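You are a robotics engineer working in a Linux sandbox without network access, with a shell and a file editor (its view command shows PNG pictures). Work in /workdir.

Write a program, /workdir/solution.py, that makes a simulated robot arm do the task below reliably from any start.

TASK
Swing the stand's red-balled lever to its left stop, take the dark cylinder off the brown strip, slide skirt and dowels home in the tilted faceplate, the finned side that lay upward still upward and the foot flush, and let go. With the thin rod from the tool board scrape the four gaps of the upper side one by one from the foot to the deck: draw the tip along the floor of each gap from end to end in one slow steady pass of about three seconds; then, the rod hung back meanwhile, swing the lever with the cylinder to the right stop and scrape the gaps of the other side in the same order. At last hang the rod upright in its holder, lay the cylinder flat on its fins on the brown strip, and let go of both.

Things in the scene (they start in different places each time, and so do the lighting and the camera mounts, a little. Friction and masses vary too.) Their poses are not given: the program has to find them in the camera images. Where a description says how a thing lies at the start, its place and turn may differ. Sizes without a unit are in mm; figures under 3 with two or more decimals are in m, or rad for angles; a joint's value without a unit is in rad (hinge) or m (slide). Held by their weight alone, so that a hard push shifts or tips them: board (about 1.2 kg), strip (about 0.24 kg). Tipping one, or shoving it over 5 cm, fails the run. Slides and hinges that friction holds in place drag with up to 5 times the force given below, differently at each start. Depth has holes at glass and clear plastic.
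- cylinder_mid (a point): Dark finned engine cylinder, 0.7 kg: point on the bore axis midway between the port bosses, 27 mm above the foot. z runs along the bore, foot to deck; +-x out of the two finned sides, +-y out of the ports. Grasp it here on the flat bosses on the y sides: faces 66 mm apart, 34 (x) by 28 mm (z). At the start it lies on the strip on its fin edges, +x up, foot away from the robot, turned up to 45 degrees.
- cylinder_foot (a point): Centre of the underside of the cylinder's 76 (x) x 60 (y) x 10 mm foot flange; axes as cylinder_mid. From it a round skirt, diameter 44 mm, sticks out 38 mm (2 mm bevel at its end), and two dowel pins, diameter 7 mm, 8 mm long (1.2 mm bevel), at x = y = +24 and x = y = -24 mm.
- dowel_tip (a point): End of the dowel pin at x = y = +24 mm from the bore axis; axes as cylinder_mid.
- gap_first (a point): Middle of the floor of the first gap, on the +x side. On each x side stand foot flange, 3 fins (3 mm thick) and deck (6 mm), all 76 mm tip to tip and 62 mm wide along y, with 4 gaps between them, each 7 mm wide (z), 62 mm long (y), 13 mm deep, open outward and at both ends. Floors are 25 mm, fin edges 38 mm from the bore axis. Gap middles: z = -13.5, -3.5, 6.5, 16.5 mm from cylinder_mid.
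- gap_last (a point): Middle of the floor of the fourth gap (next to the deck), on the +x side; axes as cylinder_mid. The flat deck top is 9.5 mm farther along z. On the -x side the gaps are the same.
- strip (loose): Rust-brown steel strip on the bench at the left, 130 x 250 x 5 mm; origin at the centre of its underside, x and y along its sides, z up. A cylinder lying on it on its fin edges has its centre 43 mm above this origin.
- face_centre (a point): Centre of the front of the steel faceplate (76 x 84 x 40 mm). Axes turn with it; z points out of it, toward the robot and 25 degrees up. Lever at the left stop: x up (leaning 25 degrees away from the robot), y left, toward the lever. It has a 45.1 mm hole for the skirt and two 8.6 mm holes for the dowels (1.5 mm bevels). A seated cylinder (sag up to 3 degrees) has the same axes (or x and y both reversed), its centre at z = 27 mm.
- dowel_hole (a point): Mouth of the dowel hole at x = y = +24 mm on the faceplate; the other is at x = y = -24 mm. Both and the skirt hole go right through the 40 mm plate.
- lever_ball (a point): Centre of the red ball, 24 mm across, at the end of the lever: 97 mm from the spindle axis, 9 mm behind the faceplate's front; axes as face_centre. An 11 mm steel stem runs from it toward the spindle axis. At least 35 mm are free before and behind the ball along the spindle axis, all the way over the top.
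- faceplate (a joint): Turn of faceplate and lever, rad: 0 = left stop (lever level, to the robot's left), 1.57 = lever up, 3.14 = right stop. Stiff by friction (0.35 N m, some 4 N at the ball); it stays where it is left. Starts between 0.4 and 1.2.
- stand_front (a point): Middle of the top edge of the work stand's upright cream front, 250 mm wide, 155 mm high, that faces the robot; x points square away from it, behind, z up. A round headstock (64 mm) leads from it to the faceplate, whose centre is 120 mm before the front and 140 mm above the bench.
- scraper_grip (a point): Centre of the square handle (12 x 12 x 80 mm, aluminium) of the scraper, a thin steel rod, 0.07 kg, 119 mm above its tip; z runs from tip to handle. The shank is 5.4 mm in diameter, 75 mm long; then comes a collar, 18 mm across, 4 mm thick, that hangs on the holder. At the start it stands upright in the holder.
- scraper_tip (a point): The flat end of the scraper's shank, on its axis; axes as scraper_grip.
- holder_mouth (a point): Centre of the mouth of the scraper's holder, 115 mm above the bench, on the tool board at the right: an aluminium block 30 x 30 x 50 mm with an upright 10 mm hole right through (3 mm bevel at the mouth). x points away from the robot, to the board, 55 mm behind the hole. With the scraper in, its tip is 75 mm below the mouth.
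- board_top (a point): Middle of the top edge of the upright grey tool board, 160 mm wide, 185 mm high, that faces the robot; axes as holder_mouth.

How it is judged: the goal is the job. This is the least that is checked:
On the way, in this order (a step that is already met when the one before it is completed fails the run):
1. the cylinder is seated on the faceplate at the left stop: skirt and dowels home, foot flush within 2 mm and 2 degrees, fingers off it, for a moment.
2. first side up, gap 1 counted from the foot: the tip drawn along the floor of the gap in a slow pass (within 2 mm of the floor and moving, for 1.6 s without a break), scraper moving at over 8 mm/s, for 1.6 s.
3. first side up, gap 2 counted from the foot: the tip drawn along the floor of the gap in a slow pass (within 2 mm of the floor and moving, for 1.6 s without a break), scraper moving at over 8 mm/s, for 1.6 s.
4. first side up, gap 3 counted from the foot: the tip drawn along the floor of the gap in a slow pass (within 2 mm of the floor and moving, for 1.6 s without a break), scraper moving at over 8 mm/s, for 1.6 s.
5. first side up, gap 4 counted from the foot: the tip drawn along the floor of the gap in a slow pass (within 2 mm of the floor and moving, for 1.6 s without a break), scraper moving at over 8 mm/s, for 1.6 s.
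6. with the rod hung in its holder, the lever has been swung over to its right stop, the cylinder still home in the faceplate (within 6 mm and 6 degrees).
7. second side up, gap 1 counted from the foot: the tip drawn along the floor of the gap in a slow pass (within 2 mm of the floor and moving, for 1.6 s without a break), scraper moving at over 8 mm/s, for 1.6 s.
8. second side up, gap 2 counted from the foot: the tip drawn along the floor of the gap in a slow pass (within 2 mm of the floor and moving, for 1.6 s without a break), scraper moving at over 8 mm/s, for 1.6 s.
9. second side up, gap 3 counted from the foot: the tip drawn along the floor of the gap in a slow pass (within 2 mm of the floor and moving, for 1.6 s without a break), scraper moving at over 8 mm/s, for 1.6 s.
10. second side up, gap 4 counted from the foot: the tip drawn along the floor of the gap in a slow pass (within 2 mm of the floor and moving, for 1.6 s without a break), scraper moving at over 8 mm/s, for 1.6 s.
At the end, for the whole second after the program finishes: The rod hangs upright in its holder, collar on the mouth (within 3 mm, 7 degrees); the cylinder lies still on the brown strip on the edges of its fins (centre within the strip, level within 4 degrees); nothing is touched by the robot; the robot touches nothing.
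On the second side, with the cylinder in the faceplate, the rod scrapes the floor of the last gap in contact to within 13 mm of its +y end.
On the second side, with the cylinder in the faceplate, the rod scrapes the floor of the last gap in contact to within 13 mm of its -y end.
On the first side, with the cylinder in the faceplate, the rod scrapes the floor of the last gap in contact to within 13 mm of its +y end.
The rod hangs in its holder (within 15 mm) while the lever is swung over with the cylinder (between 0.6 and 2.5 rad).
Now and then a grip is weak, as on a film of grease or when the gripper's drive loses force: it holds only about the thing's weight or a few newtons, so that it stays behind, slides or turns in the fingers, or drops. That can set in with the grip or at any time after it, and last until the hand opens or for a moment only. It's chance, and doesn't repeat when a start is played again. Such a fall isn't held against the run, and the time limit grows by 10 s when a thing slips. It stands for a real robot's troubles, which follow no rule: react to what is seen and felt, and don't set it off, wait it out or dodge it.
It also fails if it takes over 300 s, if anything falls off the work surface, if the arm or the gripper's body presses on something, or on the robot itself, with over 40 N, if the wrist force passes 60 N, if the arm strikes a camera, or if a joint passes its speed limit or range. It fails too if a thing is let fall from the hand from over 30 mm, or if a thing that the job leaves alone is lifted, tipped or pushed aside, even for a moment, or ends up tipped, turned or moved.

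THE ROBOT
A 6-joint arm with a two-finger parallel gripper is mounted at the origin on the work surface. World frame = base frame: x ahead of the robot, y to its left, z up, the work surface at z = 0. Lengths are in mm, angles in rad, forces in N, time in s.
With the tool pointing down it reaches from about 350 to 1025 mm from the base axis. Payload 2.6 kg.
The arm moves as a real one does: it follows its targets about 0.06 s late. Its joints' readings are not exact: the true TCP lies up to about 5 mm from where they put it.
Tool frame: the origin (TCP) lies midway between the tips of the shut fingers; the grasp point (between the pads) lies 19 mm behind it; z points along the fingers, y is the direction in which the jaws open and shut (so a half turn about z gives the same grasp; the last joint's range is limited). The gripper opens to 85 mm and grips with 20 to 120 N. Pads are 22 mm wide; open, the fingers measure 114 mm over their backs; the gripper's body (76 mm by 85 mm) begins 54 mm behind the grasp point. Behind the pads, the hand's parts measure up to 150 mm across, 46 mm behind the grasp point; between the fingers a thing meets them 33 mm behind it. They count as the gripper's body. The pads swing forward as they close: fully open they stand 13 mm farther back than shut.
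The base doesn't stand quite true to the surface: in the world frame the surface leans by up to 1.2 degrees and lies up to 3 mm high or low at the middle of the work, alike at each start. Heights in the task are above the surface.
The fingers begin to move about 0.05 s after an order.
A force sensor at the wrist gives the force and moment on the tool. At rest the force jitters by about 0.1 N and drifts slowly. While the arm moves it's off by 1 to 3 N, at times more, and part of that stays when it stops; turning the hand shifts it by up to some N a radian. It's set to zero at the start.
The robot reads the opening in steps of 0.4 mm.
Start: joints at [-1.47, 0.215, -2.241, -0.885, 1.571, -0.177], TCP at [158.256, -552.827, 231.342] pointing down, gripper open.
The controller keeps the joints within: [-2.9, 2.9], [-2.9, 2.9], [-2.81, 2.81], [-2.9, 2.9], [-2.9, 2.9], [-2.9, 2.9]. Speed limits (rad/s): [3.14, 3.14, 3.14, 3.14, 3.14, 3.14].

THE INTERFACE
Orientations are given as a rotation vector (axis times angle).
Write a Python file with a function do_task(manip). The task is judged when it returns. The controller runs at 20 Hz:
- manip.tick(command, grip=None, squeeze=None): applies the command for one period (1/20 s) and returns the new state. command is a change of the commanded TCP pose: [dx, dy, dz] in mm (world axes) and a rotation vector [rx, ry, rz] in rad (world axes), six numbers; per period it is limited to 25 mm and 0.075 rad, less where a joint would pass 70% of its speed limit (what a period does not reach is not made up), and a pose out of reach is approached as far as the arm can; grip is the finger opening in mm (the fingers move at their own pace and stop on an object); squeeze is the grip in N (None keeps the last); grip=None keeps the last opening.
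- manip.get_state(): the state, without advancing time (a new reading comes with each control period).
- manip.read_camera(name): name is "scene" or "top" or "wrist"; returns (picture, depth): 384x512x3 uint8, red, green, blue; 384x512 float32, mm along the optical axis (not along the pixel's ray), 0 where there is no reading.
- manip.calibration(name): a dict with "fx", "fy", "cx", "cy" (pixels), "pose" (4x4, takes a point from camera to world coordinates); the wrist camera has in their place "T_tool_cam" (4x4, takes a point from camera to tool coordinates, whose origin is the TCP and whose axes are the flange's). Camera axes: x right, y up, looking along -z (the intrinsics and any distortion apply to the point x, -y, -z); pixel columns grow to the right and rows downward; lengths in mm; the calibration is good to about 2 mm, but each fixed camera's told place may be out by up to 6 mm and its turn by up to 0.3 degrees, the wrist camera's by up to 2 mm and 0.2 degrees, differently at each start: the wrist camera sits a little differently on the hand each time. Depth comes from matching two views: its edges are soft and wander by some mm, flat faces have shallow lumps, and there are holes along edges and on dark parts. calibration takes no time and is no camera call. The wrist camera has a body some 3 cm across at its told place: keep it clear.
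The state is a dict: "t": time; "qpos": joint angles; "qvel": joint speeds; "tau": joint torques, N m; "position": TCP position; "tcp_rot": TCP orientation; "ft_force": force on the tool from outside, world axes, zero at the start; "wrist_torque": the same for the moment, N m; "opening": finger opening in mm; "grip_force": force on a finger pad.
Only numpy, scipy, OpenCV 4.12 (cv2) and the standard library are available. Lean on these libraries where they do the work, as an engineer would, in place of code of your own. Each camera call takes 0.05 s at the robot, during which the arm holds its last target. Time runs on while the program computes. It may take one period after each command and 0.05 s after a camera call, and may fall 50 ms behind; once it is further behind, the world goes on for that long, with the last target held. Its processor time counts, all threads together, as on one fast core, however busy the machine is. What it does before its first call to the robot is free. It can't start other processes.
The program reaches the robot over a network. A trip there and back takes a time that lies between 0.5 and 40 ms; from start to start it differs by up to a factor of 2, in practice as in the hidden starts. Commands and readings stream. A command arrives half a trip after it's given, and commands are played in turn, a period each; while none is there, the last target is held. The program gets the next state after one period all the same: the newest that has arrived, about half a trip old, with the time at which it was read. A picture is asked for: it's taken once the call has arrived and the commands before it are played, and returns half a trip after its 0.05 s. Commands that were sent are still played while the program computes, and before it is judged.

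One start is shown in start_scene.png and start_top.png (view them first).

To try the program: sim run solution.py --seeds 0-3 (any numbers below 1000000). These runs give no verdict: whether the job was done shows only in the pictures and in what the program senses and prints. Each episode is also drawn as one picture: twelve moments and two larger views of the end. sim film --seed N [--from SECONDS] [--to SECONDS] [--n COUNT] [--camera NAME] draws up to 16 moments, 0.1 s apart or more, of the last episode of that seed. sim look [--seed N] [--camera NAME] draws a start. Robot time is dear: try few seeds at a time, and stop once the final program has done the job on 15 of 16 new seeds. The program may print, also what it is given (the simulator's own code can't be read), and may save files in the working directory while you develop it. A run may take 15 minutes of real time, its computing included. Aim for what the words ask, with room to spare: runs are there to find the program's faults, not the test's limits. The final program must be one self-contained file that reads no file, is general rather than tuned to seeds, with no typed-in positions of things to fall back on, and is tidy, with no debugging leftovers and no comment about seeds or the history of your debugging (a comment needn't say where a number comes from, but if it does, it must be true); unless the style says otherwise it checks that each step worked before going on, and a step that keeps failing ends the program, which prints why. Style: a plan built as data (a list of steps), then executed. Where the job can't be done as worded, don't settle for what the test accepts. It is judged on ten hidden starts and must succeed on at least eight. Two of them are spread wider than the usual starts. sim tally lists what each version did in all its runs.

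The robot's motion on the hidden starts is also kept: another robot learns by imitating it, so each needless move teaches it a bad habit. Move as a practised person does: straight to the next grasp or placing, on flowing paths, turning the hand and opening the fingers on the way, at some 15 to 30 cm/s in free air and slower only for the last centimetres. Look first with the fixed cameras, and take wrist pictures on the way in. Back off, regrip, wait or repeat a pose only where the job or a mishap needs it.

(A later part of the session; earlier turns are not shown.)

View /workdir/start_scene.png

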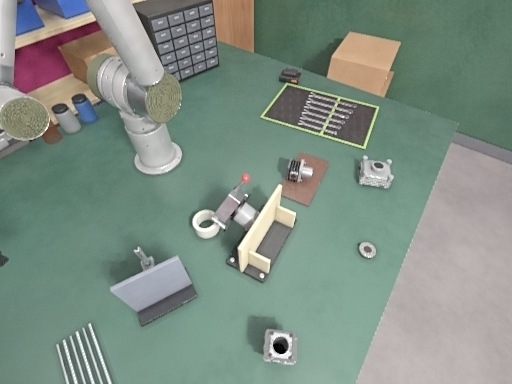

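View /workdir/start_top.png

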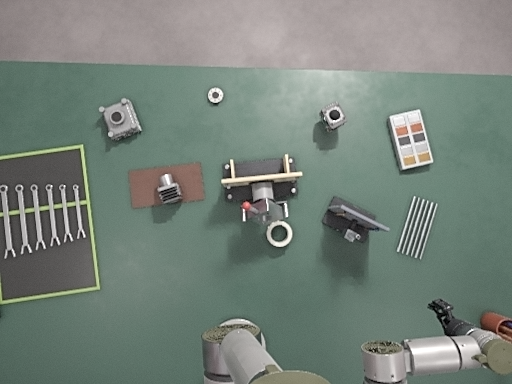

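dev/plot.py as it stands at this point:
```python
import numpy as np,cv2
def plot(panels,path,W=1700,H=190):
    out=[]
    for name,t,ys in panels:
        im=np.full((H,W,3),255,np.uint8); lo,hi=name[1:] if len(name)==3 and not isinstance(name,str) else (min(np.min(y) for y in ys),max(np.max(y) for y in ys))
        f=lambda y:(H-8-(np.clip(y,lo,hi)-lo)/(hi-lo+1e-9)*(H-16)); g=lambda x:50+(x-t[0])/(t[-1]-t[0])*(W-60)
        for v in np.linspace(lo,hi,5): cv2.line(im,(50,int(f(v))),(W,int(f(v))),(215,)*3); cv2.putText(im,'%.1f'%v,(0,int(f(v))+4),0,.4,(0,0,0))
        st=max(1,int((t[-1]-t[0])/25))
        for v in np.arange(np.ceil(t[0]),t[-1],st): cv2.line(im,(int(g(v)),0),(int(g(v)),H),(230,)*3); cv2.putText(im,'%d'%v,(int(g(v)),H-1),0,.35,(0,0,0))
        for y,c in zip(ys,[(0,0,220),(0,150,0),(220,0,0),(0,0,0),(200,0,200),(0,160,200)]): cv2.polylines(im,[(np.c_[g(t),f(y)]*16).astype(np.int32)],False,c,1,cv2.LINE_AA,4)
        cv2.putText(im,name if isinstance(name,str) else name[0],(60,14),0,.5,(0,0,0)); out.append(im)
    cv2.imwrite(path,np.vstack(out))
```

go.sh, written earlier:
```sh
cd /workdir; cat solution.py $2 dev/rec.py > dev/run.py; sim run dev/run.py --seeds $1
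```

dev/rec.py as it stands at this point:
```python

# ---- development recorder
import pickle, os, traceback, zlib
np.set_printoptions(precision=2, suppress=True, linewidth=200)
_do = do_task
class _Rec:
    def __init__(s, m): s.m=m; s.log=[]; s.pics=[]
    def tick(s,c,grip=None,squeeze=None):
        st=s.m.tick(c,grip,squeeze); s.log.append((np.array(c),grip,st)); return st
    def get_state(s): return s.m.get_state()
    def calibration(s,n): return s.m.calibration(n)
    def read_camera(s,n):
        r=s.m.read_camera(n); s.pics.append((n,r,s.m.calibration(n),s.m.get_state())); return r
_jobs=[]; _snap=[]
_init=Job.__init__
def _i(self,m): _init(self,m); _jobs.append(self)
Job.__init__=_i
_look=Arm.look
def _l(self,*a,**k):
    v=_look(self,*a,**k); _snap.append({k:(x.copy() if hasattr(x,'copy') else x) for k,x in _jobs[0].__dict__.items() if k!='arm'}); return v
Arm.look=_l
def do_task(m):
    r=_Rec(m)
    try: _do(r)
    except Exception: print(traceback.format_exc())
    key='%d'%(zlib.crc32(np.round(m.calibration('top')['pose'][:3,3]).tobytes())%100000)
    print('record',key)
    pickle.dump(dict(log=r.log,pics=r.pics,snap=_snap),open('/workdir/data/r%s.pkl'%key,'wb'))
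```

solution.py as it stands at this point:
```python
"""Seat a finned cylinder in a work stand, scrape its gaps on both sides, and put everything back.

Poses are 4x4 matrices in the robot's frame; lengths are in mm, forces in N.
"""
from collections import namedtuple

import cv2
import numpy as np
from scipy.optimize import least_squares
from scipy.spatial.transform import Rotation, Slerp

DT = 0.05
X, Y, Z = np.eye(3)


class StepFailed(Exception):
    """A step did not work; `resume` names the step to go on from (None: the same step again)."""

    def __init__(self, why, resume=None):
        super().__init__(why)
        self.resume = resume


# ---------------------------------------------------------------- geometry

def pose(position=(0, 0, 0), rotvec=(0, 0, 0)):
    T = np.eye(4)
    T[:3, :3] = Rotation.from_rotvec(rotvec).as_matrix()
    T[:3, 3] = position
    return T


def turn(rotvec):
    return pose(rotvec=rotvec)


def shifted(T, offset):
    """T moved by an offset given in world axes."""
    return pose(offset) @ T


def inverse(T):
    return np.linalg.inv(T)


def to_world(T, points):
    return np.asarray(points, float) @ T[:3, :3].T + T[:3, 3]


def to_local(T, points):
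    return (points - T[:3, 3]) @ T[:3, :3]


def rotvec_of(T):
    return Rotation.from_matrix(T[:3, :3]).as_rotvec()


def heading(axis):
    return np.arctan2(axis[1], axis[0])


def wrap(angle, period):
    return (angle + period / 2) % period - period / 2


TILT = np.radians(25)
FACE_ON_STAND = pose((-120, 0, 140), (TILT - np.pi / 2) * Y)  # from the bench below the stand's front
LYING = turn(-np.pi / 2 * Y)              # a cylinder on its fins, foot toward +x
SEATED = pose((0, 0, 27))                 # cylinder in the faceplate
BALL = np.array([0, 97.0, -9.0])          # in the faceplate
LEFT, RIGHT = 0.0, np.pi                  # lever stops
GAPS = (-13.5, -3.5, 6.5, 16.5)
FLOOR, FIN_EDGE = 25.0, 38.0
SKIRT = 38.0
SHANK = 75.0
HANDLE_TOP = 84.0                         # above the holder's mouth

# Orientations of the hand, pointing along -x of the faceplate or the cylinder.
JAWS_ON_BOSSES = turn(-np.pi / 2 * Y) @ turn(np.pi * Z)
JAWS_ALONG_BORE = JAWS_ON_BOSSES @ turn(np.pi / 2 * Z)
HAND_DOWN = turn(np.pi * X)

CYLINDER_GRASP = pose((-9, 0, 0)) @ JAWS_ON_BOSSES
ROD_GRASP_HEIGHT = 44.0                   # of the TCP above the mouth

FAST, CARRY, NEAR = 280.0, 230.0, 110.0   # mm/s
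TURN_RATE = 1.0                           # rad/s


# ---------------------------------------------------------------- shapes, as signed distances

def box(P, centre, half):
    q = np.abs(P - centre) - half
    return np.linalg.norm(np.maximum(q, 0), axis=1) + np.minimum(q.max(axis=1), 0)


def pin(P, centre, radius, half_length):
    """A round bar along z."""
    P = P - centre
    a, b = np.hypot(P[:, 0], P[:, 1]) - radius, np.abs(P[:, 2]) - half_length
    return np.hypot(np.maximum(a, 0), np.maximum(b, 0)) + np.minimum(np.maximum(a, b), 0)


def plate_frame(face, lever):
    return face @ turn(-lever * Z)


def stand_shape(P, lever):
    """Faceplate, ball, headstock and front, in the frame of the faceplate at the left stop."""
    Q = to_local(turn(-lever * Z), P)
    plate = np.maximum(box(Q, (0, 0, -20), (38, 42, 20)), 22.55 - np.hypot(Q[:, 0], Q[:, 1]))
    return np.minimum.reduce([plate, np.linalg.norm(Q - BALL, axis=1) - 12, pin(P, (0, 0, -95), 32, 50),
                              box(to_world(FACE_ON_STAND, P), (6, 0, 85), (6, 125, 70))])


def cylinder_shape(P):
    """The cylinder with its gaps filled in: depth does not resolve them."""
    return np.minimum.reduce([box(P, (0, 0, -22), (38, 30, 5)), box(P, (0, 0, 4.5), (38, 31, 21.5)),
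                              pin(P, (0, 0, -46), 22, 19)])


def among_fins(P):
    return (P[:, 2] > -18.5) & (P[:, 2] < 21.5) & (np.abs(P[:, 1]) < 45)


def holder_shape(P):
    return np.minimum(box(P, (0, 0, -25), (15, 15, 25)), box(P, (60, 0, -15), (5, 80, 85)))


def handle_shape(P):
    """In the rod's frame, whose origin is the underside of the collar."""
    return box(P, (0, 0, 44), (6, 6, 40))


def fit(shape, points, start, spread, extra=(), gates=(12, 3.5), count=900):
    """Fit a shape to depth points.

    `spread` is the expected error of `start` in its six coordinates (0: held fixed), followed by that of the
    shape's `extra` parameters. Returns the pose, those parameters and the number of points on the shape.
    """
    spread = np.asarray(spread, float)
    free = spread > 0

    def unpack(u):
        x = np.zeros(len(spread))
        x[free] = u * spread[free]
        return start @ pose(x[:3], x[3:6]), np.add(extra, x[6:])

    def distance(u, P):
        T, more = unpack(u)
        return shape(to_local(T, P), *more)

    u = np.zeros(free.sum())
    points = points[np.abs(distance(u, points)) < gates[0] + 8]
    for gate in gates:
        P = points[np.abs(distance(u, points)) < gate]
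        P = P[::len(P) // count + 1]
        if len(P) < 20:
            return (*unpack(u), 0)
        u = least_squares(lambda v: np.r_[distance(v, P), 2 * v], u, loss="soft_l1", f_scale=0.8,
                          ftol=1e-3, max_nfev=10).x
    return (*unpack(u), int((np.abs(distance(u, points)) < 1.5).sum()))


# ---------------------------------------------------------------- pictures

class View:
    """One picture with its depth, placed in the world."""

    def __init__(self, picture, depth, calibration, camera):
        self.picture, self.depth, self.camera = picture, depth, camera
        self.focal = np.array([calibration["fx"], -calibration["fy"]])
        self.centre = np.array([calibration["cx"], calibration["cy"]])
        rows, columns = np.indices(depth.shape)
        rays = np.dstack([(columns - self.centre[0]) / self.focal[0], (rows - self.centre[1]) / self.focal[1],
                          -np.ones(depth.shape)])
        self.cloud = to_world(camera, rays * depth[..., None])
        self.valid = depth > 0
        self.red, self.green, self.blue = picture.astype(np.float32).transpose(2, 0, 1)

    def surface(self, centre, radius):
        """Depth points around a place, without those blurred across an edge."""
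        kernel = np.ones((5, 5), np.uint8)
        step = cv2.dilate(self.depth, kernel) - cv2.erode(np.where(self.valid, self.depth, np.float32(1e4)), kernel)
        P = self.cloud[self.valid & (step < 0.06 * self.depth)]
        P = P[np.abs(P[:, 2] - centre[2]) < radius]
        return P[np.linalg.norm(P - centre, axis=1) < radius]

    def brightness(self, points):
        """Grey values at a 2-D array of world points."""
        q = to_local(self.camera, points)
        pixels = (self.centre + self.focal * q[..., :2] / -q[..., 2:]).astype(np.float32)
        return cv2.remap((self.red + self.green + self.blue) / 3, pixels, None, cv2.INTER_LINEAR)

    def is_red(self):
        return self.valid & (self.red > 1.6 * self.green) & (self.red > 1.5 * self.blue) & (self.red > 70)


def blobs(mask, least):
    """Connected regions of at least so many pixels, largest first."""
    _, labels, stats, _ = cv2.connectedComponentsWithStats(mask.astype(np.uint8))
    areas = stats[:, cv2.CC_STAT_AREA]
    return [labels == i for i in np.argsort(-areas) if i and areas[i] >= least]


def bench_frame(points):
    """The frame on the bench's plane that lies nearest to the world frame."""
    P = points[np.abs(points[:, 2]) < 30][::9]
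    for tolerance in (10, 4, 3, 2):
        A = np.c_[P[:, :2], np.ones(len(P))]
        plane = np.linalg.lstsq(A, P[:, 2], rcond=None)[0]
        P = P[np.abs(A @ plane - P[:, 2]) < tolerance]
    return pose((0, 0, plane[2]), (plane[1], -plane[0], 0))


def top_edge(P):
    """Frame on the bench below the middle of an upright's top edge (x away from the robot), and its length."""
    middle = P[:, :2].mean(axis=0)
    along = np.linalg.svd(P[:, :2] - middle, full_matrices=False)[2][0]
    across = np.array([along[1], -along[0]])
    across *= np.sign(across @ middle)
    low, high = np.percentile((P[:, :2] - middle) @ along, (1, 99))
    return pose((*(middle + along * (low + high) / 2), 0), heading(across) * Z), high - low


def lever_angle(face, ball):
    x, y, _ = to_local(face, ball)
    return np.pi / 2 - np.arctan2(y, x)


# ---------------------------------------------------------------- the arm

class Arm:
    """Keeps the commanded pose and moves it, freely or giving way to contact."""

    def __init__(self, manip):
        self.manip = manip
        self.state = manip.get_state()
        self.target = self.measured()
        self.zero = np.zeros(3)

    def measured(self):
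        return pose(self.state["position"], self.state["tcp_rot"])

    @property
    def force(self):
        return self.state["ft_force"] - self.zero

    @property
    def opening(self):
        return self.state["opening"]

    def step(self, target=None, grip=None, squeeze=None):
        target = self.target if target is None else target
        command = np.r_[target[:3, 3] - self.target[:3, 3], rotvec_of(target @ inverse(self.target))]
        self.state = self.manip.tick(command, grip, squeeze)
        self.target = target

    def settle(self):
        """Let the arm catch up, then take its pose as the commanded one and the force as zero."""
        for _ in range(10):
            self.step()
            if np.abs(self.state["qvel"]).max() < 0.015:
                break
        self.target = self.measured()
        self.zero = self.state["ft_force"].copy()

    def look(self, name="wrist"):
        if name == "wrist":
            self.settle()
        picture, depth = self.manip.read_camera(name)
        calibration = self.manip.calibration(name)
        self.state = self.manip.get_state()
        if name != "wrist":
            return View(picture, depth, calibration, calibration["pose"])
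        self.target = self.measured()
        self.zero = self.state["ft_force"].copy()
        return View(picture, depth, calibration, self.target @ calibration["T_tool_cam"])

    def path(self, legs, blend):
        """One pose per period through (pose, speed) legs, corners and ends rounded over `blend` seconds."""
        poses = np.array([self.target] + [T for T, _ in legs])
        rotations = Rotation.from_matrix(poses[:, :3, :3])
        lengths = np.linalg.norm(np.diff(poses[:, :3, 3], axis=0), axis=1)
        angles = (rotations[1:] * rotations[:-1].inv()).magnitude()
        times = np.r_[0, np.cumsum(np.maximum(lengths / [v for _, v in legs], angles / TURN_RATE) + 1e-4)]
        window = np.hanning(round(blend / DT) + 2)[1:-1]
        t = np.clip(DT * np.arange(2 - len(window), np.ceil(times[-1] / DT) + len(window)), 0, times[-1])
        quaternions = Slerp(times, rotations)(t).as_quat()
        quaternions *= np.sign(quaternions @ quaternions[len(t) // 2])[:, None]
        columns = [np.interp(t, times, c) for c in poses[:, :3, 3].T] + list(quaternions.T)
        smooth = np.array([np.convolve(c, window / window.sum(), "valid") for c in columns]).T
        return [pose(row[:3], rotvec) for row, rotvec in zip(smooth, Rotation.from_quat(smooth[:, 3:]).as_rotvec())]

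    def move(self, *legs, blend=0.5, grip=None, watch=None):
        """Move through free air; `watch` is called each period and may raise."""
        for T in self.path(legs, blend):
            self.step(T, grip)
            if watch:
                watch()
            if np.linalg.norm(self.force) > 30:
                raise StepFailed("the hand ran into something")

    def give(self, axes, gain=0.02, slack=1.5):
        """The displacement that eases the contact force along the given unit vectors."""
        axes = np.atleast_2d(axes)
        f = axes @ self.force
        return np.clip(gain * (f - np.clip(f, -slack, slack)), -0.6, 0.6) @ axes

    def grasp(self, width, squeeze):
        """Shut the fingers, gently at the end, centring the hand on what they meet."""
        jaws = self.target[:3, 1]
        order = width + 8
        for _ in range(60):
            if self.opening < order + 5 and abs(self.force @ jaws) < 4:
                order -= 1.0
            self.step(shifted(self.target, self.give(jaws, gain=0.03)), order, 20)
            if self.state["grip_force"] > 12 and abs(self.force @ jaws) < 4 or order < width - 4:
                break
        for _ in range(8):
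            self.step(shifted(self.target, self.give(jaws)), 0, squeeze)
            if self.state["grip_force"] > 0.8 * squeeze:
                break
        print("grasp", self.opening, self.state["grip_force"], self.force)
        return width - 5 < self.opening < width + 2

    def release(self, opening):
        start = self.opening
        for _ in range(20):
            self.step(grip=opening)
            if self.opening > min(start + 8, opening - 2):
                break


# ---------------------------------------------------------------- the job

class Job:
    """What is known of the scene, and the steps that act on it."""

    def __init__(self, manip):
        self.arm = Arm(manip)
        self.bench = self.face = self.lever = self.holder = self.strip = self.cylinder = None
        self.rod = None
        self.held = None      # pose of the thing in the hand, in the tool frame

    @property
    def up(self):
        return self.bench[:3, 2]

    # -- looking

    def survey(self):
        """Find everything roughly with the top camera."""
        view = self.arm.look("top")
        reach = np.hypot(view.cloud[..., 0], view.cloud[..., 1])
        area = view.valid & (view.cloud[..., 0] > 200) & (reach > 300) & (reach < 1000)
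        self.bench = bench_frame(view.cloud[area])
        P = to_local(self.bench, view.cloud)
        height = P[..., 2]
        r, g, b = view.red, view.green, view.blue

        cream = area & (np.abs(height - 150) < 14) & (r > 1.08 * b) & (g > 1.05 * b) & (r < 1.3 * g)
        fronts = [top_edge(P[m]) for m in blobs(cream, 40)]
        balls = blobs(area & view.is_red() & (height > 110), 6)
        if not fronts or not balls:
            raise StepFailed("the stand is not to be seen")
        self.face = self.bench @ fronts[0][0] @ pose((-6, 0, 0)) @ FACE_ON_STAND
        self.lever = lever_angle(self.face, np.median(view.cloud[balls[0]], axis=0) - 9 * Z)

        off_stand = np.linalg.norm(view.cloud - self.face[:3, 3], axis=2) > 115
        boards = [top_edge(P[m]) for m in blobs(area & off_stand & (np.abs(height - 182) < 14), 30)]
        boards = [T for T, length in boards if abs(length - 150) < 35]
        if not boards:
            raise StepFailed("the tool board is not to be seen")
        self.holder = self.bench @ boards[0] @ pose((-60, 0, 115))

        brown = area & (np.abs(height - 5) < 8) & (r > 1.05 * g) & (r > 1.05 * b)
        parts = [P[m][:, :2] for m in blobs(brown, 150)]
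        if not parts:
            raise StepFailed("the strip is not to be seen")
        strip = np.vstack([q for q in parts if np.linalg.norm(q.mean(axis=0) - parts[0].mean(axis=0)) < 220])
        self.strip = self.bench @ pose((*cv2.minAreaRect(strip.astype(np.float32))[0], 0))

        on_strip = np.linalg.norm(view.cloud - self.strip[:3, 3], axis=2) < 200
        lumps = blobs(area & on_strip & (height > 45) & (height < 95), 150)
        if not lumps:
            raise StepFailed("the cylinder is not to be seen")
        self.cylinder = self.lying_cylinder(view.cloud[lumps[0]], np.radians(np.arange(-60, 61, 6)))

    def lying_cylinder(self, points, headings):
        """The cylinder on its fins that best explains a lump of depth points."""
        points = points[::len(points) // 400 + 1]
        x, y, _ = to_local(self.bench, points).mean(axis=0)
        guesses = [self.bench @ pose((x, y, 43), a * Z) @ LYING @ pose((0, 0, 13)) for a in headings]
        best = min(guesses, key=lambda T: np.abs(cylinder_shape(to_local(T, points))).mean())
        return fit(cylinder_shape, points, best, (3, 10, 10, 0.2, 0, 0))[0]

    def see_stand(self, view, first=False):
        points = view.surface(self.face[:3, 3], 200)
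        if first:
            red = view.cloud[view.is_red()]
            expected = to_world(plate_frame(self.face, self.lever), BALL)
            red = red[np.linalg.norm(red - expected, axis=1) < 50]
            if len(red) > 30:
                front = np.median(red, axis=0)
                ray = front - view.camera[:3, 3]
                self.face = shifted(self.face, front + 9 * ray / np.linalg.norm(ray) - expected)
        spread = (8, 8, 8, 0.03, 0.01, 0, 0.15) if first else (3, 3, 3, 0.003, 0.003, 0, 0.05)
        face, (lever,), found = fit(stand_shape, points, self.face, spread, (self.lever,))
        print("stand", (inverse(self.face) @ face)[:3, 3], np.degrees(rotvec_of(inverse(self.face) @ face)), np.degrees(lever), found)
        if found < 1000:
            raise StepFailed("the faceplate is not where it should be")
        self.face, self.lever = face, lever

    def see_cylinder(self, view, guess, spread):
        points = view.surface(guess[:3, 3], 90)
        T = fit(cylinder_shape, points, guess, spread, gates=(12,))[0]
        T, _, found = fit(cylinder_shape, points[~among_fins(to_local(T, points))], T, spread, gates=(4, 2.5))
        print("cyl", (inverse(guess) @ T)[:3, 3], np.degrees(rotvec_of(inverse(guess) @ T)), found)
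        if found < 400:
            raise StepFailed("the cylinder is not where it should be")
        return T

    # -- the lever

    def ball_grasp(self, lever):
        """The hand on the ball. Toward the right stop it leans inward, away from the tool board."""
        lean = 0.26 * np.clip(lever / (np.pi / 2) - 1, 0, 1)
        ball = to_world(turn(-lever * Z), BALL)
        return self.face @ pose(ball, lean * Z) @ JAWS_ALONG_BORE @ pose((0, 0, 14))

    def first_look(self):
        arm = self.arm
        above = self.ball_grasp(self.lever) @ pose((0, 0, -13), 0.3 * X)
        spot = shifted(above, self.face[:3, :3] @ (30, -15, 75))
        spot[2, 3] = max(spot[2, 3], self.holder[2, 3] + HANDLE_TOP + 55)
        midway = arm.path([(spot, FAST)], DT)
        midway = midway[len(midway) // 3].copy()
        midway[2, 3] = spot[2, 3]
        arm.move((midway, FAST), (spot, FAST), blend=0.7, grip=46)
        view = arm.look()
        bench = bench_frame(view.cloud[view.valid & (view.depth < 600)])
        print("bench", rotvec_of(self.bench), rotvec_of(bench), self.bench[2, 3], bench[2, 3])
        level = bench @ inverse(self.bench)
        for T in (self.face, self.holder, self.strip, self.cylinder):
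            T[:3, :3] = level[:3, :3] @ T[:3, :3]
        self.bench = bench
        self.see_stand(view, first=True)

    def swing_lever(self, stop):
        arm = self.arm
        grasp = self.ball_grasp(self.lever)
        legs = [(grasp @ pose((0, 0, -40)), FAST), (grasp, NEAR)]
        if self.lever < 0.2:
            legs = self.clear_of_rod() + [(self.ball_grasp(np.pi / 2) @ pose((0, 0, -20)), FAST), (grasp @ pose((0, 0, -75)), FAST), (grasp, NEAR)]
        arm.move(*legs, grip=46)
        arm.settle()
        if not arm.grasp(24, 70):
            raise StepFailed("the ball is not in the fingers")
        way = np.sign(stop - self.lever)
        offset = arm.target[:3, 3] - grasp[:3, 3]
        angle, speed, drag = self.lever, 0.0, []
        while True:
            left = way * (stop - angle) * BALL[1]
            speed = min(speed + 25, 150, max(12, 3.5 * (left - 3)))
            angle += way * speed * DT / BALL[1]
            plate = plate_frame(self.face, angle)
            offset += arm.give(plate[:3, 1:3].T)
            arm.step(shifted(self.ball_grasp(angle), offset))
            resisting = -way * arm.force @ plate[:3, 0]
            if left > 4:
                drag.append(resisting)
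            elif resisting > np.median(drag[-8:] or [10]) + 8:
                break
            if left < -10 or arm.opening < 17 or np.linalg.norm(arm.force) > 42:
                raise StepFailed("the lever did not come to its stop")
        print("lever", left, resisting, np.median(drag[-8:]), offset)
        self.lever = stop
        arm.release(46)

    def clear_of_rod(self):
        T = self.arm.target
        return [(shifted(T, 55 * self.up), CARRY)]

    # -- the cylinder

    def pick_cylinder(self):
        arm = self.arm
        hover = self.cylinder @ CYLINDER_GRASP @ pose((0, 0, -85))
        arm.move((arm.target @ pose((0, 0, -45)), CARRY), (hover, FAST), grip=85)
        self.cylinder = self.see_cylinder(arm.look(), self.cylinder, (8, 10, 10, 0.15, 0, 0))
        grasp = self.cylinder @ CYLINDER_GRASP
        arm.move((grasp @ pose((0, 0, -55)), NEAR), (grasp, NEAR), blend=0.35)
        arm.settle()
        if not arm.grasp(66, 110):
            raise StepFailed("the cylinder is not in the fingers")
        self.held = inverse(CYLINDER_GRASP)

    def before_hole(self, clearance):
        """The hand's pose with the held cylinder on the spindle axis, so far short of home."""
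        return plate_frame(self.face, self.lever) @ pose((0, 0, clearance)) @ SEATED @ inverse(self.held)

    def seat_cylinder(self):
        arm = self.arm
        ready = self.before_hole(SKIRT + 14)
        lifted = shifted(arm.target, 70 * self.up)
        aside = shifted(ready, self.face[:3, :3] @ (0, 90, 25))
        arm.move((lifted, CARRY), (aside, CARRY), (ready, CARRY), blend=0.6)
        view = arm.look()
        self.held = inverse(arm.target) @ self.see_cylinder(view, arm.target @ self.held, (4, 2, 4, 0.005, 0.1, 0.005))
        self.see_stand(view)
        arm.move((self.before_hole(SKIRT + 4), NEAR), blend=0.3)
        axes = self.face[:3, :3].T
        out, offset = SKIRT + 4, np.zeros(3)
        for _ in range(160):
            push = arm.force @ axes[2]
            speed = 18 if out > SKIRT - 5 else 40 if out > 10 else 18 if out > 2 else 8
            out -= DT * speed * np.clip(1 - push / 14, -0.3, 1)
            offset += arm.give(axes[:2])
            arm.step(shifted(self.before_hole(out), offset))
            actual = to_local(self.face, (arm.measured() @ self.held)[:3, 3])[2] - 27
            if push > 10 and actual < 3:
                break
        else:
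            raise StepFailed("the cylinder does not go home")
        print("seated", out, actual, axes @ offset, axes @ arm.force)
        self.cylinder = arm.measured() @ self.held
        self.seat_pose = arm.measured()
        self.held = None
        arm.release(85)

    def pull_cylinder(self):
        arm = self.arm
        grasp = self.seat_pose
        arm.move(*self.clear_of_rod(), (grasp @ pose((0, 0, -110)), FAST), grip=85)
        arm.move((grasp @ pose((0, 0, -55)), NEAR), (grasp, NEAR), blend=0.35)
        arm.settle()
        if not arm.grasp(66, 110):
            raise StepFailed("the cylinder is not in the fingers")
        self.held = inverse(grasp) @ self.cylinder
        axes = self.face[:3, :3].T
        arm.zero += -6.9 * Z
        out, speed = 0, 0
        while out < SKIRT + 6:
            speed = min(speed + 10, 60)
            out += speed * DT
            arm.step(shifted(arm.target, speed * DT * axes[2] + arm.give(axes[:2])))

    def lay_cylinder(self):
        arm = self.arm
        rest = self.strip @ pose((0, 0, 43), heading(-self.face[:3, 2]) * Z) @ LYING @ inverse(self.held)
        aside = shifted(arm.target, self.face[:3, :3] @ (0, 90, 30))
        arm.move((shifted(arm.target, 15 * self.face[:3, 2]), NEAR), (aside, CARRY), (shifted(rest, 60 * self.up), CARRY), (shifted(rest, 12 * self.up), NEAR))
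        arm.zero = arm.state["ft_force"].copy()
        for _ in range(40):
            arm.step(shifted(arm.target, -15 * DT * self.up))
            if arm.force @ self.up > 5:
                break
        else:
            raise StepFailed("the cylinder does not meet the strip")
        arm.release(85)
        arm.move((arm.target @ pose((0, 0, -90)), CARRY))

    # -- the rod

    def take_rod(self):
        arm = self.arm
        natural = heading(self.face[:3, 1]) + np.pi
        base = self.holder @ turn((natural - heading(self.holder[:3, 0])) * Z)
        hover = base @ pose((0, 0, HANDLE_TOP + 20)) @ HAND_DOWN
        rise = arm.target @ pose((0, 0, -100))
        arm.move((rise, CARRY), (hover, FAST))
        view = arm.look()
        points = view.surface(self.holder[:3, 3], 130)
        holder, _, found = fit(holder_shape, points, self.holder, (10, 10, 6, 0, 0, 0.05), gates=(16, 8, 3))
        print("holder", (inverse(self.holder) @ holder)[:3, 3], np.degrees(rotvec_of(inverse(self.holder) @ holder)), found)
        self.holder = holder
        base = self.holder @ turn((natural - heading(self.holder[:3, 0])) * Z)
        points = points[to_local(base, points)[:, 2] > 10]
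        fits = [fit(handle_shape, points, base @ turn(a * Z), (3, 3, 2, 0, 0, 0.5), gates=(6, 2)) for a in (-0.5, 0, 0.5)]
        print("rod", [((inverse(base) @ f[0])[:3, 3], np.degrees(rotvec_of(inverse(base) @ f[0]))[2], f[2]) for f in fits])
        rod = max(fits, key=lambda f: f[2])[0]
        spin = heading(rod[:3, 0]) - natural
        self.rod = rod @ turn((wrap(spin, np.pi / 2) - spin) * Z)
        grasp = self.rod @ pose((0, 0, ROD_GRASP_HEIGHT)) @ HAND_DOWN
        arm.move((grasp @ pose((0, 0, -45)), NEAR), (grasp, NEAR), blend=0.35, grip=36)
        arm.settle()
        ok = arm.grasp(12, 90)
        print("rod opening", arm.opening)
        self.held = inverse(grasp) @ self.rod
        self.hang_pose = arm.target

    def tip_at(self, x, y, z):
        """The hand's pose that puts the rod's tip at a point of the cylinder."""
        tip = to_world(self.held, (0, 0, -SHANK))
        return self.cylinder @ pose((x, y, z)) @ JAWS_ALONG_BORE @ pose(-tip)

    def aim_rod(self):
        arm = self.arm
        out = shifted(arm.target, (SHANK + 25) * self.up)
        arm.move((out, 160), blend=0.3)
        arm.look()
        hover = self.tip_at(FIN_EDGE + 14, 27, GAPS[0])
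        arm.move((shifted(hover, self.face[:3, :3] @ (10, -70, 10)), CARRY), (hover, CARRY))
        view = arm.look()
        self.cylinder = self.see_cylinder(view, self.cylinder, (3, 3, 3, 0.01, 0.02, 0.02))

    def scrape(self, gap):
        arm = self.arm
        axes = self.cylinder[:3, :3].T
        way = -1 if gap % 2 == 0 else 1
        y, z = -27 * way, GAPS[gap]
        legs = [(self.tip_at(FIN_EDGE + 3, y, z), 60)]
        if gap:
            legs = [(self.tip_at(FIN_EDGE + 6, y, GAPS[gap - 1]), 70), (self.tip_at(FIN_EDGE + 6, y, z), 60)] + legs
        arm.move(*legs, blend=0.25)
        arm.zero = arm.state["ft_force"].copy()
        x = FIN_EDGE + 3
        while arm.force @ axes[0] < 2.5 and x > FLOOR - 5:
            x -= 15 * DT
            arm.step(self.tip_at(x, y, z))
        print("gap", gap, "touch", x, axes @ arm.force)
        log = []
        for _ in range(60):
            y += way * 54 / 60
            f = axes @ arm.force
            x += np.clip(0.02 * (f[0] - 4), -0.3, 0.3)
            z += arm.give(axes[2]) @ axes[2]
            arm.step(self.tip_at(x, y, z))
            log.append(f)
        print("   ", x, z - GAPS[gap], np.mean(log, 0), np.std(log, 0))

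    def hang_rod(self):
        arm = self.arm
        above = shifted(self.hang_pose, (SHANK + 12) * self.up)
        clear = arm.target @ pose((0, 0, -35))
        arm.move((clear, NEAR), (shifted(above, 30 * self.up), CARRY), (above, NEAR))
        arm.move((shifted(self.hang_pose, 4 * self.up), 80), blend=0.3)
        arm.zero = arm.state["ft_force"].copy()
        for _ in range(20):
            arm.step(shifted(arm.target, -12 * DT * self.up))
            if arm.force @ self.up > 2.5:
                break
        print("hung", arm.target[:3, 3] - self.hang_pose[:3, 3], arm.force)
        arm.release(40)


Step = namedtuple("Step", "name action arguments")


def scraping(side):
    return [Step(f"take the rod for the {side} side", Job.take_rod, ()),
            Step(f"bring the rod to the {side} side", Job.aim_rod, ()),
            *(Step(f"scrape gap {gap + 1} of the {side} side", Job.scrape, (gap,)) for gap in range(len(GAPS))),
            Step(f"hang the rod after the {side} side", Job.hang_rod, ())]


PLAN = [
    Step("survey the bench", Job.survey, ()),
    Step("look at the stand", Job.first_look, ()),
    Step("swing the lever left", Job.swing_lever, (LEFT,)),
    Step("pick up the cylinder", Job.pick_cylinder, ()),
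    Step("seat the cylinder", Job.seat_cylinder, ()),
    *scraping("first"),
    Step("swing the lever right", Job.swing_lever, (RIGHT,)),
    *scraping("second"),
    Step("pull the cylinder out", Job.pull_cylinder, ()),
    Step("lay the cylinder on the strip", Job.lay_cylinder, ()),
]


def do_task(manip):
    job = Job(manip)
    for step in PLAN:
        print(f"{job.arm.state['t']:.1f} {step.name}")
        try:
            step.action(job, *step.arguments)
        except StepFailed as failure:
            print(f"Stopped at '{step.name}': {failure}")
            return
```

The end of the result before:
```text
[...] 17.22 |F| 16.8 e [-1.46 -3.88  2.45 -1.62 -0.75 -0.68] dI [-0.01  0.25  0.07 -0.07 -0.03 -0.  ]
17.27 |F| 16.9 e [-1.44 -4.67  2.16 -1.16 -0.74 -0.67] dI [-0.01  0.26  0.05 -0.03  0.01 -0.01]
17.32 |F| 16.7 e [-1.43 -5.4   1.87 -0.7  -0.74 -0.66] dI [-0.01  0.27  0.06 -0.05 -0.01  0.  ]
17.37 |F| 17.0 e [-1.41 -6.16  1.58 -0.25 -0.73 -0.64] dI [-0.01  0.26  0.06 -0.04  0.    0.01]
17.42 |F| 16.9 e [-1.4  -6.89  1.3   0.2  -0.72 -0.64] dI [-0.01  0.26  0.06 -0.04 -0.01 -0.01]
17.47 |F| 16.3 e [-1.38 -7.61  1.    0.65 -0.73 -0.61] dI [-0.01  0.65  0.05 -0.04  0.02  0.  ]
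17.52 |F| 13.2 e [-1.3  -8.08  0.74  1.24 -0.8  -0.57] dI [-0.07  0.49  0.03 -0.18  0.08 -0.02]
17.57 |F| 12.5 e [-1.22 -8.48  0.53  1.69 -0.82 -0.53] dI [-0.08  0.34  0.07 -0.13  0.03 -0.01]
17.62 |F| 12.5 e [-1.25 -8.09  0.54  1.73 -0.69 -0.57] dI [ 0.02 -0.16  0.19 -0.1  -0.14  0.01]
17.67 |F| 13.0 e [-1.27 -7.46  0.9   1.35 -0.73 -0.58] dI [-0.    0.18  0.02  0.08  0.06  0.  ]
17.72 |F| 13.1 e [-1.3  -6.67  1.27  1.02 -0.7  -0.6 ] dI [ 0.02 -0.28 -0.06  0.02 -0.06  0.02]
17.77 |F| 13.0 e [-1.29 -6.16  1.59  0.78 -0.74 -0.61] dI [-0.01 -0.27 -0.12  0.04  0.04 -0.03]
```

```bash
cd /workdir/dev; cat > id2.py <<'E'
import numpy as np
def do_task(m):
    np.set_printoptions(precision=2,suppress=True,linewidth=200)
    s=m.get_state(); print(s['t'],s['position'],s['qpos'][3])
    for i in range(8): s=m.tick(np.zeros(6),0); print(s['t'],s['position'],round(s['qpos'][3],4),s['tau'][3].round(2))
    while s['position'][2]>18: s=m.tick([0,0,-4 if s['position'][2]>30 else -1,0,0,0],0)
    while s['ft_force'][2]<0.9 or s['position'][2]>12: 
        s=m.tick([0,0,-.07,0,0,0])
    m.tick([0,0,0,0,0,.001])
    for i in range(24):
        sg=-1 if i%2==0 else 1; T=[]
        s=m.tick([0,0,0,0,0,.002*sg])
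        for k in range(6): s=m.tick([0,0,-.012 if i<12 else -.03,0,0,0]); T.append(s['tau'][5])
        print(s['position'][2].round(2),s['ft_force'],'ramp',round(T[-1]-T[2],3))
        if s['ft_force'][2]>25: break
E
cd ..; sim run dev/id2.py --seeds 2
```

```text
seed 2: ran (22.77 s)
  peaks (forces smoothed over 0.04 s; joint_speed as a share of its limit): {'wrist_N': 32.07, 'joint_speed': 0.11}
  printed:
    0.0 [ 158.21 -551.61  230.15] -0.8805235733145655
    0.0333 [ 158.21 -551.62  230.16] -0.8805 -6.58
    0.0833 [ 158.18 -551.66  230.19] -0.8806 -6.57
    0.1333 [ 158.2  -551.67  230.22] -0.8805 -6.57
    0.1833 [ 158.2  -551.66  230.2 ] -0.8805 -6.58
    0.2333 [ 158.19 -551.67  230.21] -0.8805 -6.58
    0.2833 [ 158.2  -551.67  230.22] -0.8805 -6.58
    0.3333 [ 158.19 -551.67  230.21] -0.8805 -6.58
    0.3833 [ 158.19 -551.67  230.2 ] -0.8805 -6.58
    -0.63 [-0.19  2.08  4.5 ] ramp 0.259
    -0.65 [-0.38  2.84  6.48] ramp -0.024
    -0.65 [-0.47  3.52  7.65] ramp 0.024
    -0.66 [-0.66  4.01  8.17] ramp -0.021
    -0.66 [-0.71  4.54  9.23] ramp 0.027
    -0.67 [-0.91  5.15  9.97] ramp -0.028
    -0.67 [-1.04  5.79 11.1 ] ramp 0.021
    -0.68 [-1.08  6.32 12.14] ramp -0.026
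    -0.69 [-1.06  7.13 12.74] ramp 0.024
    -0.69 [-1.48  7.67 13.84] ramp -0.019
    -0.69 [-1.37  8.37 14.6 ] ramp 0.019
    -0.7 [-1.58  8.87 15.74] ramp -0.023
    -0.7 [-1.75 10.35 17.51] ramp 0.022
    -0.71 [-2.25 11.82 19.57] ramp -0.025
    -0.73 [-2.5  13.35 21.64] ramp 0.017
    -0.74 [-2.5  15.18 24.18] ramp -0.021
    -0.75 [-2.84 16.61 26.47] ramp 0.03
seed 2 drawn, picture: /workdir/pics/film_21_2.png
1 run
```

```bash
cd /workdir/dev; cat > id2.py <<'E'
import numpy as np
def do_task(m):
    np.set_printoptions(precision=2,suppress=True,linewidth=200)
    s=m.get_state()
    while s['position'][2]>1.5: s=m.tick([0,0,-6 if s['position'][2]>30 else -1 if s['position'][2]>5 else -.2,0,0,0],0)
    while s['position'][2]>-0.3: s=m.tick([0,0,-.03,0,0,0])
    z=s['ft_force']
    m.tick([0,0,0,0,0,.001])
    for i in range(50):
        sg=-1 if i%2==0 else 1; T=[];F=[]
        s=m.tick([0,0,0,0,0,.002*sg])
        for k in range(5): s=m.tick([0,0,-.006,0,0,0]); T.append(s['tau'][5]); F.append(s['ft_force']-z)
        print(s['position'][2].round(2),np.mean(F,0),'ramp',round(T[-1]-T[2],3))
        if s['ft_force'][2]>9: break
E
cd ..; sim run dev/id2.py --seeds 2
```

```text
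seed 2: ran (13.57 s)
  peaks (forces smoothed over 0.04 s; joint_speed as a share of its limit): {'wrist_N': 9.98, 'joint_speed': 0.15}
  printed:
    -0.39 [0.01 0.06 0.27] ramp 0.176
    -0.4 [-0.09  0.16  0.4 ] ramp -0.172
    -0.39 [-0.03  0.11  0.42] ramp 0.176
    -0.57 [-0.09  0.04  0.38] ramp -0.176
    -0.59 [0.02 0.07 1.01] ramp 0.172
    -0.59 [-0.15  0.09  0.95] ramp -0.186
    -0.59 [-0.12  0.15  0.99] ramp 0.176
    -0.53 [-0.21  0.33  0.56] ramp -0.172
    -0.54 [-0.17 -0.01  0.07] ramp 0.182
    -0.54 [-0.24 -0.03  0.05] ramp -0.18
    -0.54 [-0.25  0.03  0.03] ramp 0.179
    -0.53 [-0.31  0.08  0.06] ramp -0.171
    -0.62 [-0.1   0.22  1.13] ramp 0.183
    -0.63 [-0.17  1.06  3.49] ramp -0.175
    -0.64 [-0.28  1.4   4.56] ramp 0.179
    -0.64 [-0.29  1.69  5.5 ] ramp -0.019
    -0.65 [-0.34  1.88  6.  ] ramp 0.026
    -0.66 [-0.38  2.17  6.44] ramp -0.022
    -0.66 [-0.45  2.19  6.71] ramp 0.023
    -0.67 [-0.44  2.37  7.2 ] ramp -0.026
    -0.67 [-0.44  2.65  7.68] ramp 0.019
    -0.66 [-0.43  2.8   8.1 ] ramp -0.033
    -0.67 [-0.43  2.89  8.62] ramp 0.026
    -0.67 [-0.49  3.08  9.15] ramp -0.017
seed 2 drawn, picture: /workdir/pics/film_22_2.png
1 run
```

```bash
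cd /workdir; python3 - <<'E'
s=open('solution.py').read()
a=s.index("class Arm:"); b=s.index("    def path(")
s=s[:a]+'''JOINT_AXES = np.array([Z, Y, -Y, Y, Z, -Y])     # with all joints at zero
JOINT_POINTS = np.array([(0, 0, 0), (0, 0, 325.2), (0, 0, 769.1), (0, 0, 1143.1), (0, 101.5, 0), (0, 0, 1377.6)])
HOME = (158.256, -552.827, 231.342)             # the TCP as commanded at the start, pointing down
STICTION = np.array([2.9, 3.7, 3.3, 3.9, 3.3, 2.8]) * 1e-3  # servo error at which each joint starts to move, rad
SERVO_CATCH_UP = 0.2                            # share of that error which the servo's integrator takes over per period
SERVO_HOLD_FORCE = 5.0                          # the integrator stops above this contact force


def jacobian(joints, tcp):
    T, columns = np.eye(4), []
    for axis, point, R in zip(JOINT_AXES, JOINT_POINTS, Rotation.from_rotvec(JOINT_AXES * joints[:, None]).as_matrix()):
        direction = T[:3, :3] @ axis
        columns.append(np.r_[np.cross(direction, tcp - to_world(T, point)), direction])
        T = T @ np.block([[R, (point - R @ point)[:, None]], [np.zeros(3), 1]])
    return np.array(columns).T


def difference(T, origin):
    return np.r_[T[:3, 3] - origin[:3, 3], rotvec_of(T @ inverse(origin))]


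class Arm:
    """Keeps the hand's target pose and moves it, freely or giving way to contact.

    The joints stick for some millimetres whenever they reverse, so the commands lead the target by just the
    servo error that gets each joint moving.
    """

    def __init__(self, manip):
        self.manip = manip
        self.state = manip.get_state()
        self.target = self.sent = pose(HOME, heading(self.measured()[:3, 0]) * Z) @ HAND_DOWN
        self.friction, self.integral = np.zeros(6), np.zeros(6)
        self.zero = np.zeros(3)

    def measured(self):
        return pose(self.state["position"], self.state["tcp_rot"])

    @property
    def force(self):
        return self.state["ft_force"] - self.zero

    @property
    def opening(self):
        return self.state["opening"]

    def tare(self):
        self.zero = self.state["ft_force"].copy()

    def step(self, target=None, grip=None, squeeze=None):
        target = self.target if target is None else target
        J = jacobian(self.state["qpos"], self.state["position"])
        motion = np.linalg.solve(J, difference(target, self.target))
        self.friction = np.clip(self.friction + 15 * motion, -STICTION, STICTION)
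        lead = self.friction - self.integral
        if not self.touching or np.linalg.norm(self.force) < SERVO_HOLD_FORCE:
            self.integral += SERVO_CATCH_UP * lead
        twist = J @ lead
        sent = turn(twist[3:]) @ target
        sent[:3, 3] = target[:3, 3] + twist[:3]
        self.state = self.manip.tick(difference(sent, self.sent), grip, squeeze)
        self.target, self.sent = target, sent

    touching = True

    def settle(self):
        """Let the arm catch up, and take the force it then reads as zero."""
        self.touching = False
        for _ in range(8):
            self.step()
            if np.abs(self.state["qvel"]).max() < 0.012:
                break
        self.touching = True
        self.tare()

    def look(self, name="wrist"):
        if name == "wrist":
            self.settle()
        picture, depth = self.manip.read_camera(name)
        calibration = self.manip.calibration(name)
        self.state = self.manip.get_state()
        if name != "wrist":
            return View(picture, depth, calibration, calibration["pose"])
        print("look", difference(self.measured(), self.target) * [1, 1, 1, 1e3, 1e3, 1e3])
        return View(picture, depth, calibration, self.measured() @ calibration["T_tool_cam"])

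'''+s[b:]
s=s.replace('''        for T in self.path(legs, blend):
            self.step(T, grip)
''','''        self.touching = False
        for T in self.path(legs, blend):
            self.step(T, grip)
''').replace('''                raise StepFailed("the hand ran into something")
''','''                raise StepFailed("the hand ran into something")
        self.touching = True
''')
s=s.replace("self.held = inverse(arm.target) @ self.see_cylinder(view, arm.target @ self.held,","self.held = inverse(arm.measured()) @ self.see_cylinder(view, arm.measured() @ self.held,")
s=s.replace("speed = min(speed + 25, 150, max(12, 3.5 * (left - 3)))","speed = min(speed + 20, 150, np.sqrt(15 ** 2 + 500 * max(left - 5, 0)))")
s=s.replace('arm.zero = arm.state["ft_force"].copy()','arm.tare()')
open('solution.py','w').write(s)
r=open('dev/rec.py').read()
r=r.replace("def do_task(m):","_tg=[]; _step=Arm.step\ndef _s(self,*a,**k):\n    _step(self,*a,**k); _tg.append((self.target.copy(),self.force.copy()))\nArm.step=_s\ndef do_task(m):").replace("snap=_snap","snap=_snap,tg=_tg")
open('dev/rec.py','w').write(r)
E
cat > dev/tr.py <<'E'
import pickle,sys,numpy as np
from plot import plot
from scipy.spatial.transform import Rotation as Rot
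d=pickle.load(open('/workdir/data/r%s.pkl'%sys.argv[1],'rb')); a,b=map(float,sys.argv[2:4])
S=[l[2] for l in d['log']]; t=np.array([s['t'] for s in S]); n=np.arange(len(t)); T=np.array([x[0] for x in d['tg']]); F=np.array([x[1] for x in d['tg']])
P=np.array([s['position'] for s in S]); R=Rot.from_rotvec([s['tcp_rot'] for s in S]); lag=float(sys.argv[4]) if len(sys.argv)>4 else 1.5
D=np.array([np.interp(n-lag,n,T[:,i,3]) for i in range(3)]).T; m=(t>=a)&(t<=b)
E=R.inv().apply(P-D)[m]; V=R.inv().apply(np.gradient(P,axis=0)*20)[m]; C=R.inv().apply(np.array([l[0][:3] for l in d['log']])*20)[m]; Fl=R.inv().apply(F)[m]; t=t[m]
plot([(('pos err tool xyz',-2,2),t,E.T),('speed',t,V.T),(('cmd speed',-100,100),t,C.T),('force tool xyz',t,Fl.T),('torque',t,R.inv().apply([s['wrist_torque'] for s in S])[m].T),('opening, grip force',t,[np.array([s[k] for s in S])[m] for k in('opening','grip_force')])],'/workdir/pics/a.png')
E
bash dev/go.sh 0-1
```

```text
seed 0: ran (9.78 s, 0.2 s of it while the program computed)
  peaks (forces smoothed over 0.04 s; joint_speed as a share of its limit): {'wrist_N': 28.83, 'joint_speed': 0.33}
  printed:
    0.0 survey the bench
    0.1 look at the stand
    look [-0.48 -0.15  0.02 -0.7   0.16 -0.05]
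    bench [ 0.01 -0.    0.  ] [ 0.01 -0.01  0.  ] 9.16980538927089 -0.043316480777986055
    stand [-0.44 -0.38  0.44] [ 0.47  0.13 -0.  ] 60.0336353550634 20015
    3.7 swing the lever left
    grasp 20.827 64.23350930213928 [-2.74  3.05  2.54]
    Stopped at 'swing the lever left': the lever did not come to its stop
    record 40664
seed 1: ran (54.99 s, 0.65 s of it while the program computed)
  peaks (forces smoothed over 0.04 s; joint_speed as a share of its limit): {'wrist_N': 40.66, 'joint_speed': 0.38}
  printed:
    0.0 survey the bench
    0.1 look at the stand
    look [-0.22 -0.08  0.23 -0.89 -0.84  0.06]
    bench [ 0.01 -0.    0.  ] [ 0.01 -0.01  0.  ] -4.130536917857437 -0.20591991164024265
    stand [-3.16  1.85  0.34] [-0.06  0.13  0.  ] 37.20079265432735 27388
    3.4 swing the lever left
    grasp 20.827 64.82031762599945 [-8.54  1.5   9.27]
    lever -8.861895457449709 29.724538718619613 14.724242214762969 [-4.51  0.16  2.1 ]
    7.8 pick up the cylinder
    look [ 0.49 -0.47  0.75 -0.36 -0.73 -1.16]
    cyl [11.4  -7.01 -9.66] [-1.59 -0.    0.  ] 4312
    grasp 63.89300000000001 103.72591137886047 [-4.65 -3.07 15.16]
    12.0 seat the cylinder
    look [-0.49  1.01  0.01  1.21 -0.25  0.31]
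    cyl [0.58 2.08 0.73] [0.28 0.85 0.01] 12245
    stand [ 0.   -0.52  1.82] [ 0.04 -0.01 -0.  ] -0.09536382360660194 30375
    seated 0.11648218794635833 1.083842663357732 [0.12 0.17 0.  ] [ 7.58  5.85 14.91]
    17.6 take the rod for the first side
    look [ 0.84  0.39  1.   -1.05 -0.83  1.46]
    holder [ 9.95 -6.14 10.57] [-0.   -0.    1.94] 3114
    rod [(array([1.25, 1.41, 3.51]), np.float64(-58.53851199544554), 232), (array([1.29, 1.51, 3.5 ]), np.float64(30.334922316358604), 231), (array([1.26, 1.44, 3.51]), np.float64(31.018215551269527), 232)]
    grasp 10.59 87.65274167060852 [-2.65 -0.45  2.76]
    rod opening 10.59
    22.6 bring the rod to the first side
    look [ 0.26  1.41  0.5   0.12 -0.97  3.62]
    look [ 0.06 -0.68 -0.28 -0.69  0.43 -0.6 ]
    cyl [ -2.19   3.44 -15.85] [-3.21 -5.98 -0.32] 817
    25.8 scrape gap 1 of the first side
    gap 0 touch 38.0 [6.14 1.32 1.04]
        39.97387997034341 0.0 [ 5.64  1.83 -0.46] [0.65 0.33 0.46]
    29.5 scrape gap 2 of the first side
    gap 1 touch 27.5 [ 2.64 -0.23  0.44]
        29.035865923328355 0.6073506412841079 [ 5.28 -1.8   1.9 ] [1.52 0.63 0.58]
    33.9 scrape gap 3 of the first side
    gap 2 touch 38.75 [4.41 0.03 1.34]
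        39.33888119421404 0.003784849928756273 [ 4.49  1.16 -0.15] [3.2  0.57 0.43]
    37.7 scrape gap 4 of the first side
    gap 3 touch 28.25 [3.35 0.3  2.5 ]
        29.64149741686933 2.2805199676268693 [ 5.16 -1.98  3.4 ] [0.84 0.64 0.28]
    42.1 hang the rod after the first side
    hung [ 0.02  0.02 -2.  ] [-1.95  1.    5.19]
    46.4 swing the lever right
    grasp 20.474 70.07172703742981 [-7.55  1.06  7.53]
    Stopped at 'swing the lever right': the lever did not come to its stop
    record 62672
seed 0 drawn, picture: /workdir/pics/film_24_0.png
seed 1 drawn, picture: /workdir/pics/film_24_1.png
2 run
```

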